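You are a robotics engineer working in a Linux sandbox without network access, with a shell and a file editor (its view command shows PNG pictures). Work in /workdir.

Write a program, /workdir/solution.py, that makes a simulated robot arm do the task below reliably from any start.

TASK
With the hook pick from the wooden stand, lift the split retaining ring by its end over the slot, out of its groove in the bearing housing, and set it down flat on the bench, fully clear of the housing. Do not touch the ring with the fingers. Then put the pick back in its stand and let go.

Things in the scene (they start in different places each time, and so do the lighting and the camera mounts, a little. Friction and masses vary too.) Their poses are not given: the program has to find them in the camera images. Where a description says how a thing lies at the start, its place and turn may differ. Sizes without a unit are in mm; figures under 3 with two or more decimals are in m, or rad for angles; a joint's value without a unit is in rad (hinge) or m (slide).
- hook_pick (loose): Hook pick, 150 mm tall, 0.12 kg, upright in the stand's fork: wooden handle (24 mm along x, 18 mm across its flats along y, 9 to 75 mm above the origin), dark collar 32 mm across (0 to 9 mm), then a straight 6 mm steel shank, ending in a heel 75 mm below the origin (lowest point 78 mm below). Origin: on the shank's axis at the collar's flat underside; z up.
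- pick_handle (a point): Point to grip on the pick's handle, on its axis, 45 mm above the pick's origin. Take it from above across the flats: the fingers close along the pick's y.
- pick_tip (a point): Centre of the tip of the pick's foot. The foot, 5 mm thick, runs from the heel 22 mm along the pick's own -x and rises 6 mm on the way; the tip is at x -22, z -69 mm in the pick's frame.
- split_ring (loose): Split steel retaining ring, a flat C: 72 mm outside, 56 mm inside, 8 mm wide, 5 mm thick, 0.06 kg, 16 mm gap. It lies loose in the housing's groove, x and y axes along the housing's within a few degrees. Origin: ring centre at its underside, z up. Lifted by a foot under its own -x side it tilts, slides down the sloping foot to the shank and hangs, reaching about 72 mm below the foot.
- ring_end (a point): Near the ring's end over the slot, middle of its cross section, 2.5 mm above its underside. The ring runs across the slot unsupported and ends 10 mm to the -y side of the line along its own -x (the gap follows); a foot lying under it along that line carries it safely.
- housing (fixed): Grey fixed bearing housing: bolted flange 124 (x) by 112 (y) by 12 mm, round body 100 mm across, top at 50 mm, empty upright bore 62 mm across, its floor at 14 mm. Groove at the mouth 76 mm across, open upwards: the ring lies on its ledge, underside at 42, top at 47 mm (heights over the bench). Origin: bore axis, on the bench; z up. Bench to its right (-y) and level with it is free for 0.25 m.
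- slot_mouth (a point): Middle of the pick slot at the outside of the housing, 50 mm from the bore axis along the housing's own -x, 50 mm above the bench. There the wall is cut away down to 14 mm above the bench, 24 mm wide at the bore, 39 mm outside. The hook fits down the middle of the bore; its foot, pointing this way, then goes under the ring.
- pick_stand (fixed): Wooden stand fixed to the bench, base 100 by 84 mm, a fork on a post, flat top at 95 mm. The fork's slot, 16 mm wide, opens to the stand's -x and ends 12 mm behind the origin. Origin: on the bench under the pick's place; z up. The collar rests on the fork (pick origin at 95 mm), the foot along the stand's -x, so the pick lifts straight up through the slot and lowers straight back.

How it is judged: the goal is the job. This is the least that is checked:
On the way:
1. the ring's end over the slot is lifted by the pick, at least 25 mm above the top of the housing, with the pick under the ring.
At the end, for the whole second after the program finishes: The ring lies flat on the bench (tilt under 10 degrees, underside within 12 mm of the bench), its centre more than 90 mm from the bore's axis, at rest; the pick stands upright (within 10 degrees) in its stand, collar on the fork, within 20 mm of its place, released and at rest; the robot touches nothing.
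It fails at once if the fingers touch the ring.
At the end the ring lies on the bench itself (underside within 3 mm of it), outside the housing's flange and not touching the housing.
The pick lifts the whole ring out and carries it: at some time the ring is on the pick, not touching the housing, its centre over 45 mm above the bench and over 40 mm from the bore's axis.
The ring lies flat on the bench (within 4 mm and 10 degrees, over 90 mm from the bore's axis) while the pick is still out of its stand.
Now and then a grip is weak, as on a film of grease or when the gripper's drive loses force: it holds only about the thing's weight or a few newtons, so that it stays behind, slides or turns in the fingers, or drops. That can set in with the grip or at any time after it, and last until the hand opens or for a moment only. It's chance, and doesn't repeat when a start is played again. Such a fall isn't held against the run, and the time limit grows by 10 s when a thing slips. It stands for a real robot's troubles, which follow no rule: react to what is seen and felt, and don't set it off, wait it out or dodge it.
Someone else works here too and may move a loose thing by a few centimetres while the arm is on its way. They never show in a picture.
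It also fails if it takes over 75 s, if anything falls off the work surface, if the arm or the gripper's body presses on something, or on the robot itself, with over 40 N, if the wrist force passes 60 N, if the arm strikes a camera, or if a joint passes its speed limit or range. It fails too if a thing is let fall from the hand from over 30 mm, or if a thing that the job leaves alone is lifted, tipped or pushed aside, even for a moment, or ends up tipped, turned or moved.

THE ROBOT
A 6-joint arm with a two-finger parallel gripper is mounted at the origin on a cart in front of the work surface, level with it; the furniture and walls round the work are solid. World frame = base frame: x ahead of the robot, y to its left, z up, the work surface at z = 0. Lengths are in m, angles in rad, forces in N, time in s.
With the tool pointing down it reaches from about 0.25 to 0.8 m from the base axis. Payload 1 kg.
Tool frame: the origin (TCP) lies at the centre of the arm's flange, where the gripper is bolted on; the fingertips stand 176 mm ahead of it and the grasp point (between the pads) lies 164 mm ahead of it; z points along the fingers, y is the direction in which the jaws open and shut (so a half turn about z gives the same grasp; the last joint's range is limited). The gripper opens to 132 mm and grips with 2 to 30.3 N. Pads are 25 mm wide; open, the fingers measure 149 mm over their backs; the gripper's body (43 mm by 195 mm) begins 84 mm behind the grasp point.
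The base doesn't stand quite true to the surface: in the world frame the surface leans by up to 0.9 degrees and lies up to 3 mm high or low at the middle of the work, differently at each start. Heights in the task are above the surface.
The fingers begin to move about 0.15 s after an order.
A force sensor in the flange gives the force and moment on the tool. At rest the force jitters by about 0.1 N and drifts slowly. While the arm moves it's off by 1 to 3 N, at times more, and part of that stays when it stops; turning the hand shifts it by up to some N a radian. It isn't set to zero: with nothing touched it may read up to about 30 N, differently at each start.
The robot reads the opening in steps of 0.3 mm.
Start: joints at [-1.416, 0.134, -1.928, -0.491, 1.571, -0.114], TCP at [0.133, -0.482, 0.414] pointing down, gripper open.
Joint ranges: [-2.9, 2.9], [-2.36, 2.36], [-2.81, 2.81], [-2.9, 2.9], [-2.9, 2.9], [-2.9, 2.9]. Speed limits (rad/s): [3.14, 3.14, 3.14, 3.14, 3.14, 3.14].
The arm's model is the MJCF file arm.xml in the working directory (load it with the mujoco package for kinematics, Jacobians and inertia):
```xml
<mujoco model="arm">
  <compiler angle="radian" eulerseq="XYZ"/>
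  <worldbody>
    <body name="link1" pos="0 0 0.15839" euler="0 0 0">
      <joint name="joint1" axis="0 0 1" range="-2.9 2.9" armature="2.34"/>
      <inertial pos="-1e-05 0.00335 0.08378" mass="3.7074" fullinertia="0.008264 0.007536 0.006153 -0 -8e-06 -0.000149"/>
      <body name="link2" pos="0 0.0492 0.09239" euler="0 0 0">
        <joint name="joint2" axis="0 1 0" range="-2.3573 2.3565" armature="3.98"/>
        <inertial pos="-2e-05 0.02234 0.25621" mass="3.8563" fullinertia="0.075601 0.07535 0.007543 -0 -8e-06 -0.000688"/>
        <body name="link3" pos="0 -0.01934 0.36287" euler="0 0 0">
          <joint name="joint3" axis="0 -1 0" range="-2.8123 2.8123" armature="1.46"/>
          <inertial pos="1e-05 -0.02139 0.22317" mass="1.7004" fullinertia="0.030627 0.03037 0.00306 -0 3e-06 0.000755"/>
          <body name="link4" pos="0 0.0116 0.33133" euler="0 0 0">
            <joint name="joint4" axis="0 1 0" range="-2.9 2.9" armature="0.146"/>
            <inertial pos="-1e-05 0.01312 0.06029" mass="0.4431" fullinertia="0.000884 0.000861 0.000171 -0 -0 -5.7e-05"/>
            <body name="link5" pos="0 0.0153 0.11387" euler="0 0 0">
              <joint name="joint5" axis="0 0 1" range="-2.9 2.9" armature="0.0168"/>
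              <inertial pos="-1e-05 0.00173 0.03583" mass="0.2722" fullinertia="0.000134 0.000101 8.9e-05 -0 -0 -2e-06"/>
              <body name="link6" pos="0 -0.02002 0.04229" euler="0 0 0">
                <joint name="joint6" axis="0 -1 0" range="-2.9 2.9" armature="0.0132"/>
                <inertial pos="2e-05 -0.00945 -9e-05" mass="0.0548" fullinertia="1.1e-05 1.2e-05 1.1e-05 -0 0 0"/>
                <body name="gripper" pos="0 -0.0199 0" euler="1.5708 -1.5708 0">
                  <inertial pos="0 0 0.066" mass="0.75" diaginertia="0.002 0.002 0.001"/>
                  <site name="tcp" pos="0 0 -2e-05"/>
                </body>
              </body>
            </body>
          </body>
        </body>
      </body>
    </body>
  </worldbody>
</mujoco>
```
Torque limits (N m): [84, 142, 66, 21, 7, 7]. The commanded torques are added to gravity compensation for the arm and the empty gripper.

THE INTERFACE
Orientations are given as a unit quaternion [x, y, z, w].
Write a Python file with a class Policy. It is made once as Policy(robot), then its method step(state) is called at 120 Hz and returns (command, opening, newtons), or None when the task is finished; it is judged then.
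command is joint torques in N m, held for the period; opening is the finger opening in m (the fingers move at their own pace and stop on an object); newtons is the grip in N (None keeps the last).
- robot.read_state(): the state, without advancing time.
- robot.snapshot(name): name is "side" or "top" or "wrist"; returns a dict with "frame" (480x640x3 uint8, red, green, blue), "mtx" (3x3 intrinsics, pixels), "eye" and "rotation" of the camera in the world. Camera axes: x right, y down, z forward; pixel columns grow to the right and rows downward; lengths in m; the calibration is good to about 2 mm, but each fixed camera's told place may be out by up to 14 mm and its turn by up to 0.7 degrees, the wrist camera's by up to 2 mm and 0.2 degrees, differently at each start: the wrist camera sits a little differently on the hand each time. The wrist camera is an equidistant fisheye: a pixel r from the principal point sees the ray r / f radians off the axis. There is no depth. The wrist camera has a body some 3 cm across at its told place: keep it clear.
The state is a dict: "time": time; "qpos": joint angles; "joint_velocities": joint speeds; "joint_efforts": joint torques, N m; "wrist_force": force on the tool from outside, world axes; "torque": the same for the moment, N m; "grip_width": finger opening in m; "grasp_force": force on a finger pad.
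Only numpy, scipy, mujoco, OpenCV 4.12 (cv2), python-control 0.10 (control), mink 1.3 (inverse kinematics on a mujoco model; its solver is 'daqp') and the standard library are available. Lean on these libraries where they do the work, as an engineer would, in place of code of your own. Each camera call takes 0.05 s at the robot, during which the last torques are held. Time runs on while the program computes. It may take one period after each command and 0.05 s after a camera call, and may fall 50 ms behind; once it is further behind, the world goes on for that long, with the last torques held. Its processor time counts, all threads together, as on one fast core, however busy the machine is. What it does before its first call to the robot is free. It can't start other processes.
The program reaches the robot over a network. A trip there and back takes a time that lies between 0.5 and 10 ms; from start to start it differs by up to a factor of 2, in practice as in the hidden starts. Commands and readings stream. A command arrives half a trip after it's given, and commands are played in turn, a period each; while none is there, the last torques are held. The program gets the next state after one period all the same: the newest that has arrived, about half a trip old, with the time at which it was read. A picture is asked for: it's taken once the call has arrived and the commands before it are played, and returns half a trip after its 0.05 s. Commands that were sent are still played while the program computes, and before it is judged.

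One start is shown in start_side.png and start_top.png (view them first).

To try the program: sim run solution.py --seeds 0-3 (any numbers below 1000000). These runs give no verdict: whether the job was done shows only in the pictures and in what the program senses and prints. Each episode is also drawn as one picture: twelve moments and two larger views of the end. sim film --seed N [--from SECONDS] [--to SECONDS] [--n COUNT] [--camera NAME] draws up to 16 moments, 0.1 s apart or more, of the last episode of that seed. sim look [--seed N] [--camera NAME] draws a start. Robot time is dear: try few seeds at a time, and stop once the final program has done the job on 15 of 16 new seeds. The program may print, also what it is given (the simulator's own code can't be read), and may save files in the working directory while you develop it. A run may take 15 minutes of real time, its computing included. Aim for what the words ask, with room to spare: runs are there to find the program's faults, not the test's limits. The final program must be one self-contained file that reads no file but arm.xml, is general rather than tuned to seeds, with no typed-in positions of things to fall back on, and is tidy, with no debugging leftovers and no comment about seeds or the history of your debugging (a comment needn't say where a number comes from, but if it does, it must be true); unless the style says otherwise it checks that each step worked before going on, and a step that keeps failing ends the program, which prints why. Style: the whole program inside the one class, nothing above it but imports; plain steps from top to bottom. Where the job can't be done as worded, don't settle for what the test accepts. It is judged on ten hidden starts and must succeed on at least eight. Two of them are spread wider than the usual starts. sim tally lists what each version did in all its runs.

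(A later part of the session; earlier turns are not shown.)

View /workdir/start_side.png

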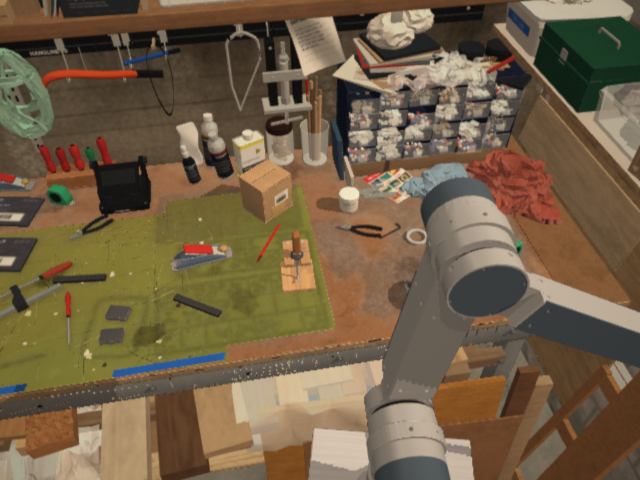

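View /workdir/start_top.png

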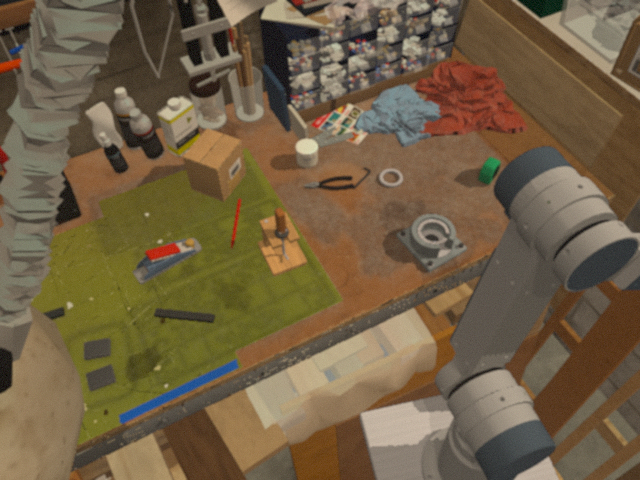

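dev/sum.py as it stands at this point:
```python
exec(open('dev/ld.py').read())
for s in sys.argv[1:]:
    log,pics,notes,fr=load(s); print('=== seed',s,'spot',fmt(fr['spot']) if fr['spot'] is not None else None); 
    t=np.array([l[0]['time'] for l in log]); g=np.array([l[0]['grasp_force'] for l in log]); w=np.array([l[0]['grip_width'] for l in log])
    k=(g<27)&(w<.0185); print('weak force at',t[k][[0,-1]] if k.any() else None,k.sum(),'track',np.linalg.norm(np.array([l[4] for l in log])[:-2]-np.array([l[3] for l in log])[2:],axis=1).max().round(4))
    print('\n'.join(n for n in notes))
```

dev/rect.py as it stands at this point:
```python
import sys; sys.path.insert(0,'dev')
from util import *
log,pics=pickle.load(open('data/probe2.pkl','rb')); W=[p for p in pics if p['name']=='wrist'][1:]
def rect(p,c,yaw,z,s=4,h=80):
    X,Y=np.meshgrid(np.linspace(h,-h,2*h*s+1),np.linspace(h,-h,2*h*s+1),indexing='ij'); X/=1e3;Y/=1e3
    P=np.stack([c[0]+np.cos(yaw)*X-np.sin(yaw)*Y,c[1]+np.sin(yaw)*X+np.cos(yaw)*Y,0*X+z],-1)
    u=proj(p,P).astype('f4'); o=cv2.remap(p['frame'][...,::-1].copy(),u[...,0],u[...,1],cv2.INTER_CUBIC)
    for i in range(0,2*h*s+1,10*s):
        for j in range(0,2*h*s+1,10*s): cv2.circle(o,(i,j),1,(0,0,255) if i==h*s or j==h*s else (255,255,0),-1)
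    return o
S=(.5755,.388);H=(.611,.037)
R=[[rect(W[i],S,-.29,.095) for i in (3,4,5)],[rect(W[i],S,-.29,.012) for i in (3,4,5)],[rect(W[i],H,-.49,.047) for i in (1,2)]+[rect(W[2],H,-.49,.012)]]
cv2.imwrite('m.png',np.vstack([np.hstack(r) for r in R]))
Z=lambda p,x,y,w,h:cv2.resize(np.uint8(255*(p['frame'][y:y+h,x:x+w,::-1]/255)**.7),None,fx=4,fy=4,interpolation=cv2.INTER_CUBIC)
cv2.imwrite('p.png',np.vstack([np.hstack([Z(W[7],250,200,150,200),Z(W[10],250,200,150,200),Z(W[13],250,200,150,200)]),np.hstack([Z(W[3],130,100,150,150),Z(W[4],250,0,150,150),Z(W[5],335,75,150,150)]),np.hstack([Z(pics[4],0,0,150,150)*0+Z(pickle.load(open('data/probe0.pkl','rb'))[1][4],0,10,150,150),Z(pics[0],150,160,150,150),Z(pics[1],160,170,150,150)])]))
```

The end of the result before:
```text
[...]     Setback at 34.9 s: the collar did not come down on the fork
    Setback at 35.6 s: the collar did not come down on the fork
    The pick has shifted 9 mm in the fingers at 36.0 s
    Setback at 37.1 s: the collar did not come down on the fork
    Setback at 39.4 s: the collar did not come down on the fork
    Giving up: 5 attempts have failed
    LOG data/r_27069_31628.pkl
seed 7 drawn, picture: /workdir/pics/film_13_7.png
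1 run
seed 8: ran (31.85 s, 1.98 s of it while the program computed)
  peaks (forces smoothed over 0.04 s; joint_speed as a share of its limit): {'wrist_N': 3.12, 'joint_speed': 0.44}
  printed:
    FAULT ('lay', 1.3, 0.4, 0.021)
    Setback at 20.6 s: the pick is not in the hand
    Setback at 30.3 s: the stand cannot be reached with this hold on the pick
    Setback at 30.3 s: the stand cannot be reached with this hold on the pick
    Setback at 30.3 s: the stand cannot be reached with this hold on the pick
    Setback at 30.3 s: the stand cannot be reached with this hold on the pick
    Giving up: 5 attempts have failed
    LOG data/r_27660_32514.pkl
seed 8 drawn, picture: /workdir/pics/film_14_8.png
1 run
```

```bash
cd /workdir; python dev/sum.py 8 | tail -22;  python dev/sum.py 7 | tail -42; python dev/show.py 7 "range(len(pics)-12,len(pics))" > /dev/null; sim film --seed 6 --from 15.6 --to 17.1 --n 6 --camera top;  sim film --seed 7 --from 25 --to 36 --n 12 --camera top
```

View /workdir/pics/film_12_6.png

View /workdir/m.png

View /workdir/pics/film_13_7.png

```text
9.03 pic 9 pick_part HAND [-0.4, 0.4, -44.4, 0.0, 1.2, 0.0] 0.94
10.84 pic 10 pick_part HAND [-0.1, 0.4, -44.1, 0.0, 0.8, -0.0] 0.97
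12.48 STOPPED 4 [578.6, -188.0, 125.8, 0.0, -1.2, -0.1]
13.15 pic 11 pick_part HAND [0.4, 0.4, -43.7, 0.0, 0.4, -0.0] 0.93
14.22 pic 12 pick_part HAND [0.2, 0.4, -45.1, 0.0, 0.3, -0.0] 0.86
15.48 pic 13 pick_part HAND [-0.2, 0.4, -47.1, -0.0, 0.8, -0.0] 0.95
16.21 pic 14 pick_part HAND [-0.2, 0.4, -46.6, -0.0, 1.3, -0.0] 0.96
16.78 pic 15 pick_part HAND [0.1, 0.4, -44.7, 0.0, 0.6, -0.0] 0.83
18.58 pic 16 pick_part HAND [-0.3, 0.4, -46.4, 0.0, 1.3, 0.0] 0.99
19.89 FAULT
23.98 pic 19 pick_part  [724.9, -204.2, 17.0, 63.1, -0.0, 92.3] 0.67
23.98 pic 19 pick_part  [724.8, -204.1, 17.8, 62.7, -20.0, 91.5] 0.66
23.98 pic 19 pick_part  [725.1, -203.7, 15.5, 53.6, -65.4, 101.3] 0.81
23.98 pic 19 pick_part  [725.2, -203.3, 16.4, -0.1, -86.1, 154.7] 0.87
23.98 pic 19 pick_part  [725.5, -203.0, 15.7, -105.7, -65.3, -100.0] 0.76
23.98 pic 19 pick_part  [725.0, -204.2, 17.1, -116.9, 1.0, -92.5] 0.69
23.98 pic 19 pick_part  [725.2, -203.8, 15.3, -125.9, 65.1, -100.8] 0.8
23.98 pic 19 pick_part  [725.3, -203.3, 16.2, 170.1, 86.5, -164.6] 0.89
23.98 pic 19 pick_part  [725.5, -203.1, 16.0, 72.7, 65.6, 98.4] 0.71
23.98 pic 19 ring_part  [696.6, -183.2, 3.7, 0.0, 0.0, 0.0] 0.61
27.88 pic 20 pick_part HAND [-39.2, 0.4, -1.2, 180.0, 82.1, -180.0] 0.77
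30.30 pic 21 pick_part HAND [-39.2, 0.3, -1.4, 180.0, 81.6, -180.0] 0.85
13.60 pic 11 pick_part HAND [0.2, 0.3, -43.8, 0.0, 0.3, -0.0] 0.94
15.07 pic 12 pick_part HAND [0.5, 0.2, -43.6, 0.0, 0.2, 0.0] 0.92
16.35 pic 13 pick_part HAND [0.6, 0.3, -43.9, -0.0, 0.0, -0.0] 0.9
17.07 pic 14 pick_part HAND [0.5, 0.3, -43.6, -0.0, 0.3, -0.0] 0.93
17.41 FAULT
17.65 pic 15 pick_part HAND [-0.7, 0.3, -45.9, -0.0, -1.1, -0.0] 0.57
17.65 pic 15 pick_part HAND [-1.3, 0.6, -72.0, -0.0, 0.0, -0.0] 0.94
22.46 pic 18 pick_part  [548.2, 52.1, 29.8, -147.9, 0.2, 109.3] 0.67
22.46 pic 18 pick_part  [548.8, 51.3, 31.6, -149.5, -3.7, 109.6] 0.72
22.46 pic 18 pick_part  [548.8, 51.4, 31.6, -156.8, -23.1, 111.0] 0.75
22.46 pic 18 pick_part  [548.8, 51.9, 28.9, 132.6, -67.9, 169.4] 0.64
22.46 pic 18 pick_part  [548.6, 51.6, 30.7, 45.6, -33.4, -114.0] 0.7
22.46 pic 18 pick_part  [548.2, 52.1, 29.5, 31.4, 1.8, -109.3] 0.67
22.46 pic 18 pick_part  [548.4, 52.1, 30.0, 21.1, 28.2, -111.8] 0.69
22.46 pic 18 pick_part  [548.6, 51.8, 29.0, -39.4, 67.3, -162.5] 0.63
22.46 pic 18 pick_part  [548.8, 51.3, 31.3, -133.9, 33.2, 115.0] 0.7
22.46 pic 18 ring_part  [525.9, 76.2, -2.0, 0.0, 0.0, 0.0] 0.46
26.93 pic 19 pick_part HAND [36.9, 0.5, -14.4, -89.9, 0.0, 61.3] 0.47
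26.93 pic 19 pick_part HAND [40.1, 0.4, -14.8, -89.9, 0.1, 55.5] 0.61
26.93 pic 19 pick_part HAND [37.0, 0.4, -20.6, -0.0, -65.9, 0.1] 0.45
26.93 pic 19 pick_part HAND [33.5, 0.2, -9.2, -0.0, -14.2, 0.1] 0.52
30.55 pic 20 pick_part HAND [40.5, 0.6, -13.5, -89.9, 0.1, 56.0] 0.69
30.55 pic 20 pick_part HAND [40.0, 0.8, -21.1, -89.9, 0.0, 56.7] 0.6
32.98 pic 21 pick_part HAND [39.9, 0.5, -15.6, -89.9, 0.1, 55.3] 0.62
32.98 pic 21 pick_part HAND [39.9, 0.5, -15.6, -89.9, 0.1, 55.3] 0.62
33.77 STOPPED 8 [565.0, 282.6, 206.2, 80.8, 55.4, -0.7]
33.88 pic 22 pick_part HAND [39.6, 0.4, -17.7, -89.9, 0.1, 54.6] 0.69
33.88 pic 22 pick_part HAND [39.3, 0.4, -21.9, -89.9, 0.1, 55.3] 0.74
34.62 STOPPED 3 [564.9, 282.7, 206.1, 80.7, 55.4, -0.7]
34.86 STOPPED None [562.8, 285.1, 208.3, 79.1, 54.6, -1.2]
35.08 STOPPED 8 [563.0, 284.5, 206.6, 79.2, 54.8, -1.1]
35.18 pic 23 pick_part HAND [38.8, 0.2, -22.7, -89.9, 0.1, 54.0] 0.73
35.42 STOPPED 3 [562.6, 284.8, 206.5, 78.4, 54.7, -1.6]
35.88 STOPPED 8 [563.1, 284.1, 214.1, 79.4, 55.0, -1.1]
35.98 pic 24 pick_part HAND [39.5, 0.9, -21.8, -89.9, 0.0, 57.4] 0.57
35.98 pic 24 pick_part HAND [40.2, 0.6, -13.5, -89.9, 0.1, 56.0] 0.62
36.89 STOPPED 3 [563.0, 284.0, 213.9, 79.4, 55.0, -1.1]
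37.69 pic 25 pick_part HAND [40.1, 0.4, -15.7, -89.9, 0.0, 57.0] 0.73
38.29 STOPPED 8 [569.3, 280.5, 208.4, 80.6, 56.5, -1.9]
38.40 pic 26 pick_part HAND [39.4, 0.9, -9.8, -89.9, 0.0, 57.5] 0.46
38.40 pic 26 pick_part HAND [40.4, 0.8, -11.4, -89.9, 0.0, 63.0] 0.43
39.14 STOPPED 3 [569.0, 280.6, 208.2, 80.6, 56.5, -1.8]
picture: /workdir/pics/part_3_6.png
picture: /workdir/pics/part_4_7.png
```

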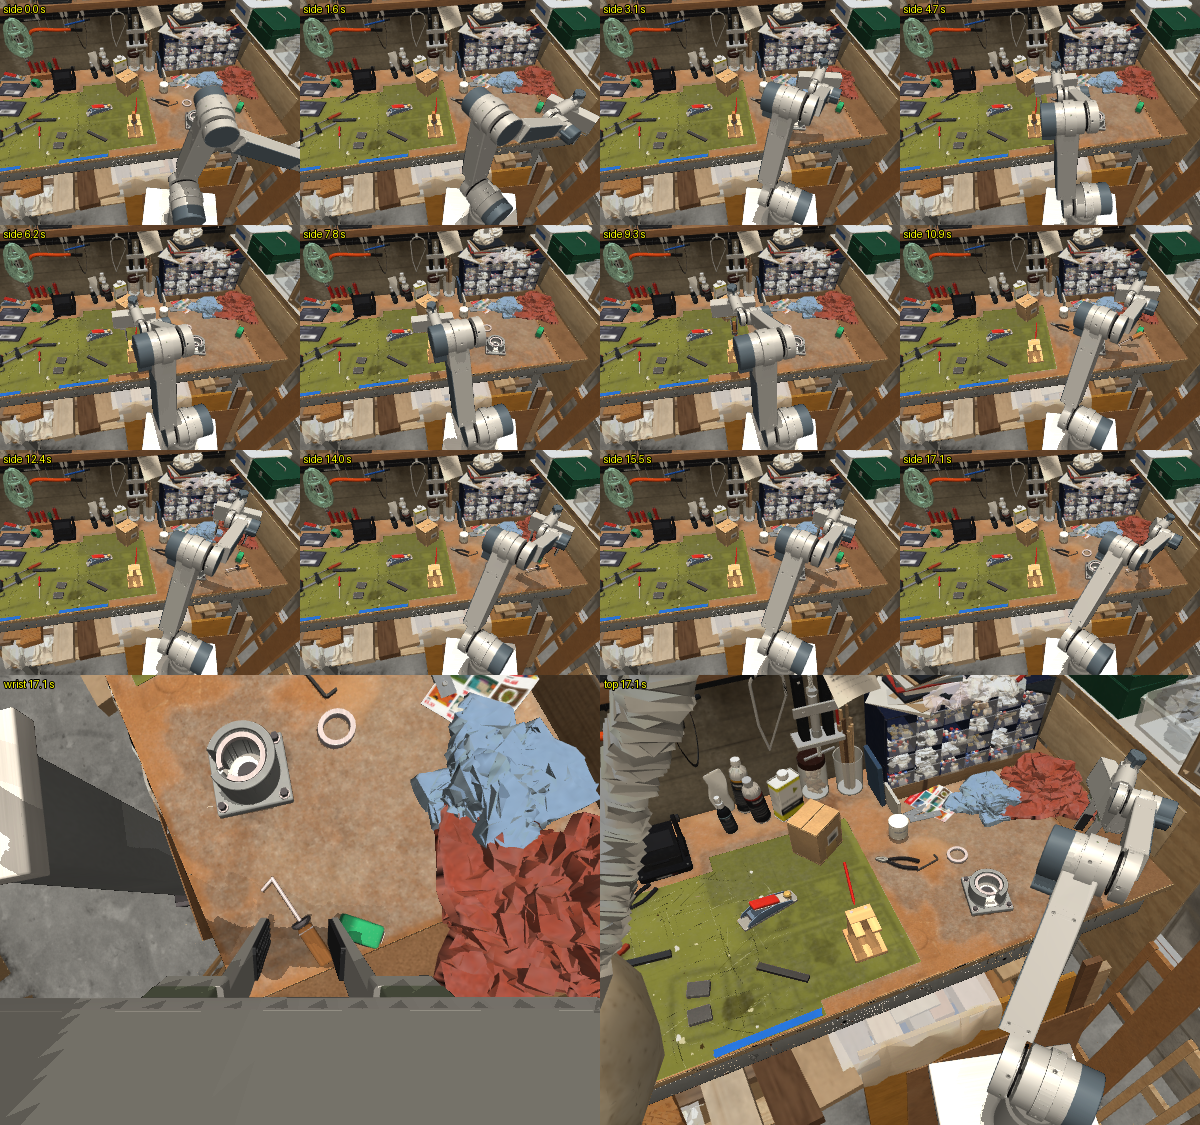

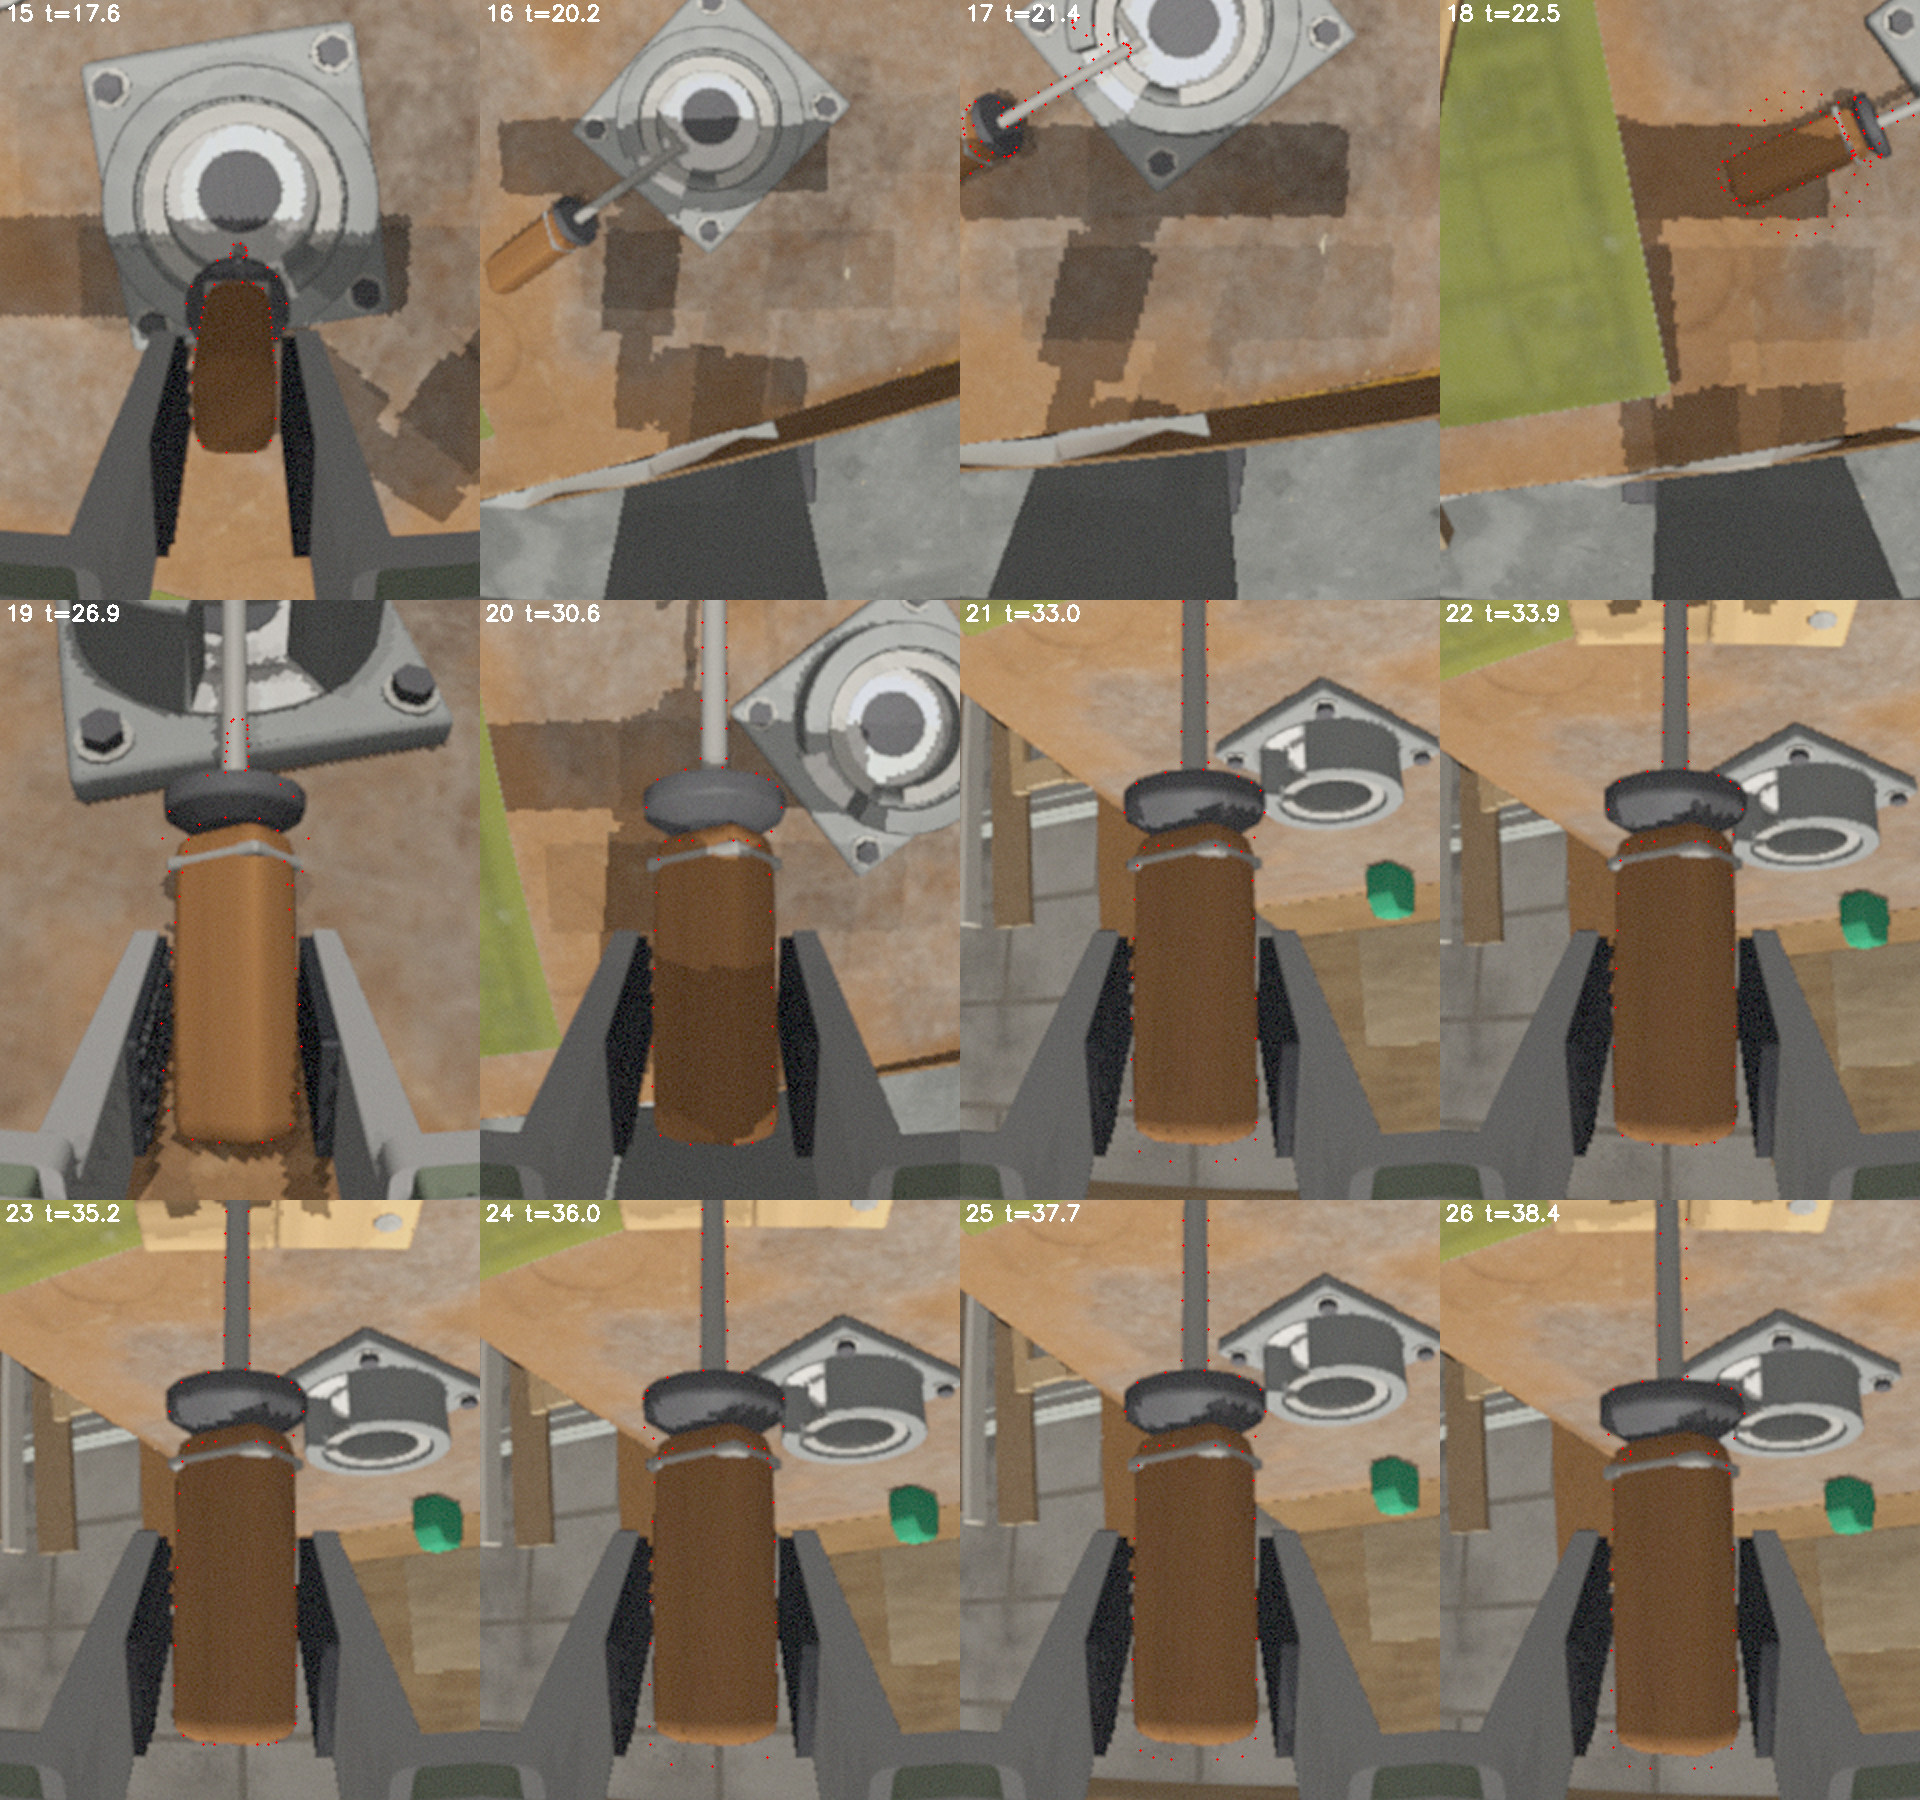

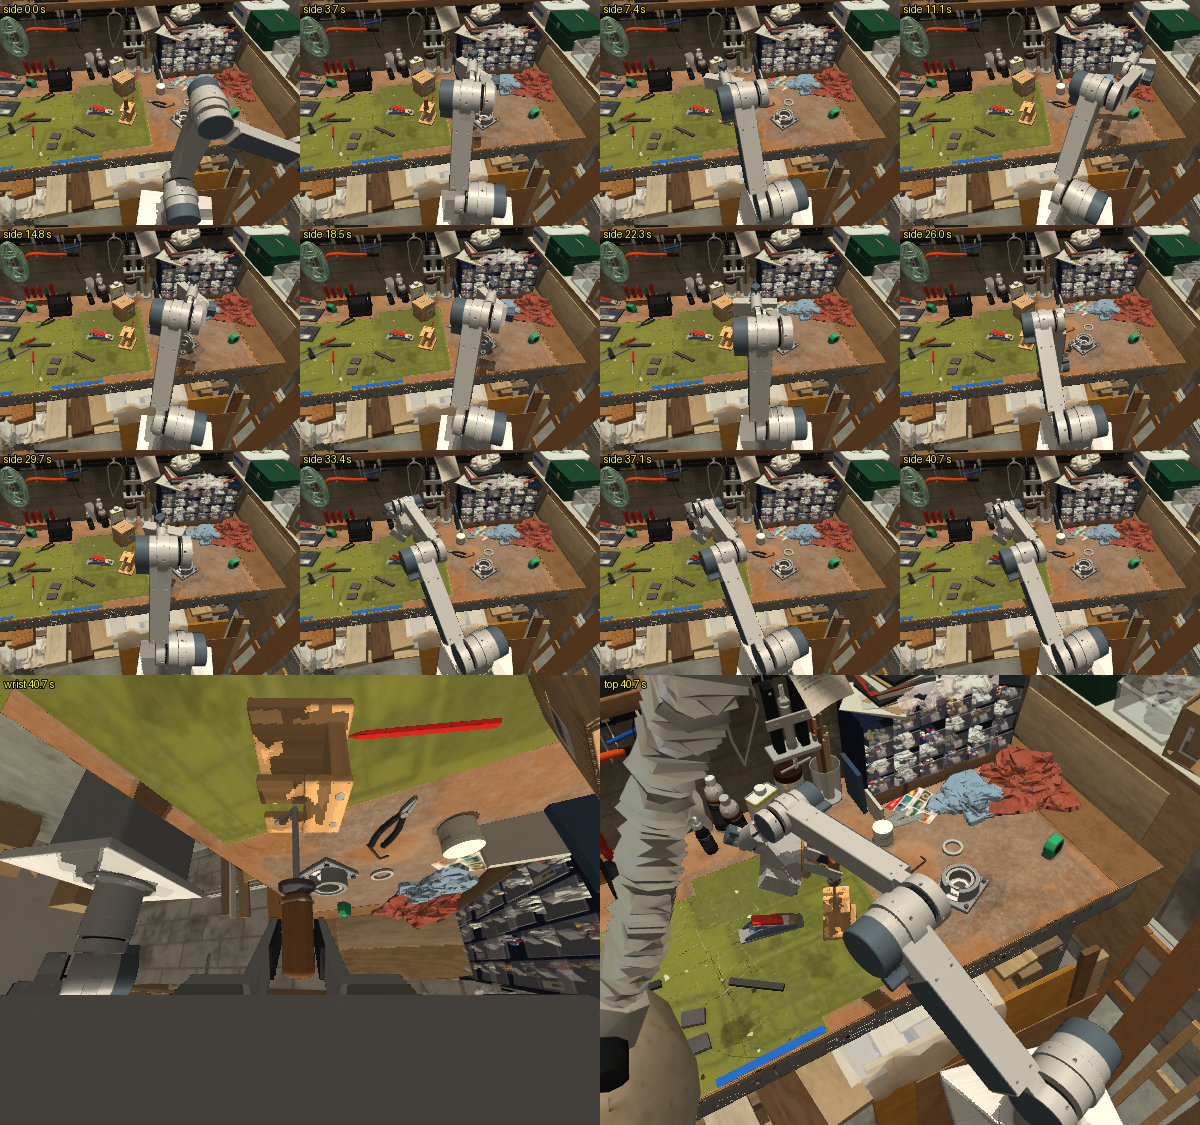

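```bash
cd /workdir; python -c "
import pickle,cv2,numpy as np
pics=pickle.load(open('data/probe0.pkl','rb'))[1]
cv2.imwrite('m.png',np.hstack([cv2.resize(np.uint8(255*(p['frame'][:260,420:,::-1]/255)**.7),None,fx=4,fy=4,interpolation=cv2.INTER_CUBIC) for p in pics[:2]]))
exec(open('dev/ld.py').read())
log,pics,notes,fr=load(7);P8=load(8)[1]
cv2.imwrite('p.png',np.hstack([cv2.resize(np.uint8(255*(p['frame'][:420,240:400,::-1]/255)**.7),None,fx=3.5,fy=3.5,interpolation=cv2.INTER_CUBIC) for p in (pics[20],pics[21],P8[21])]))
print(pics[20]['width'],P8[21]['width'])
"
```

View /workdir/m.png

View /workdir/p.png

```text
0.028560000000000002 0.01802
```

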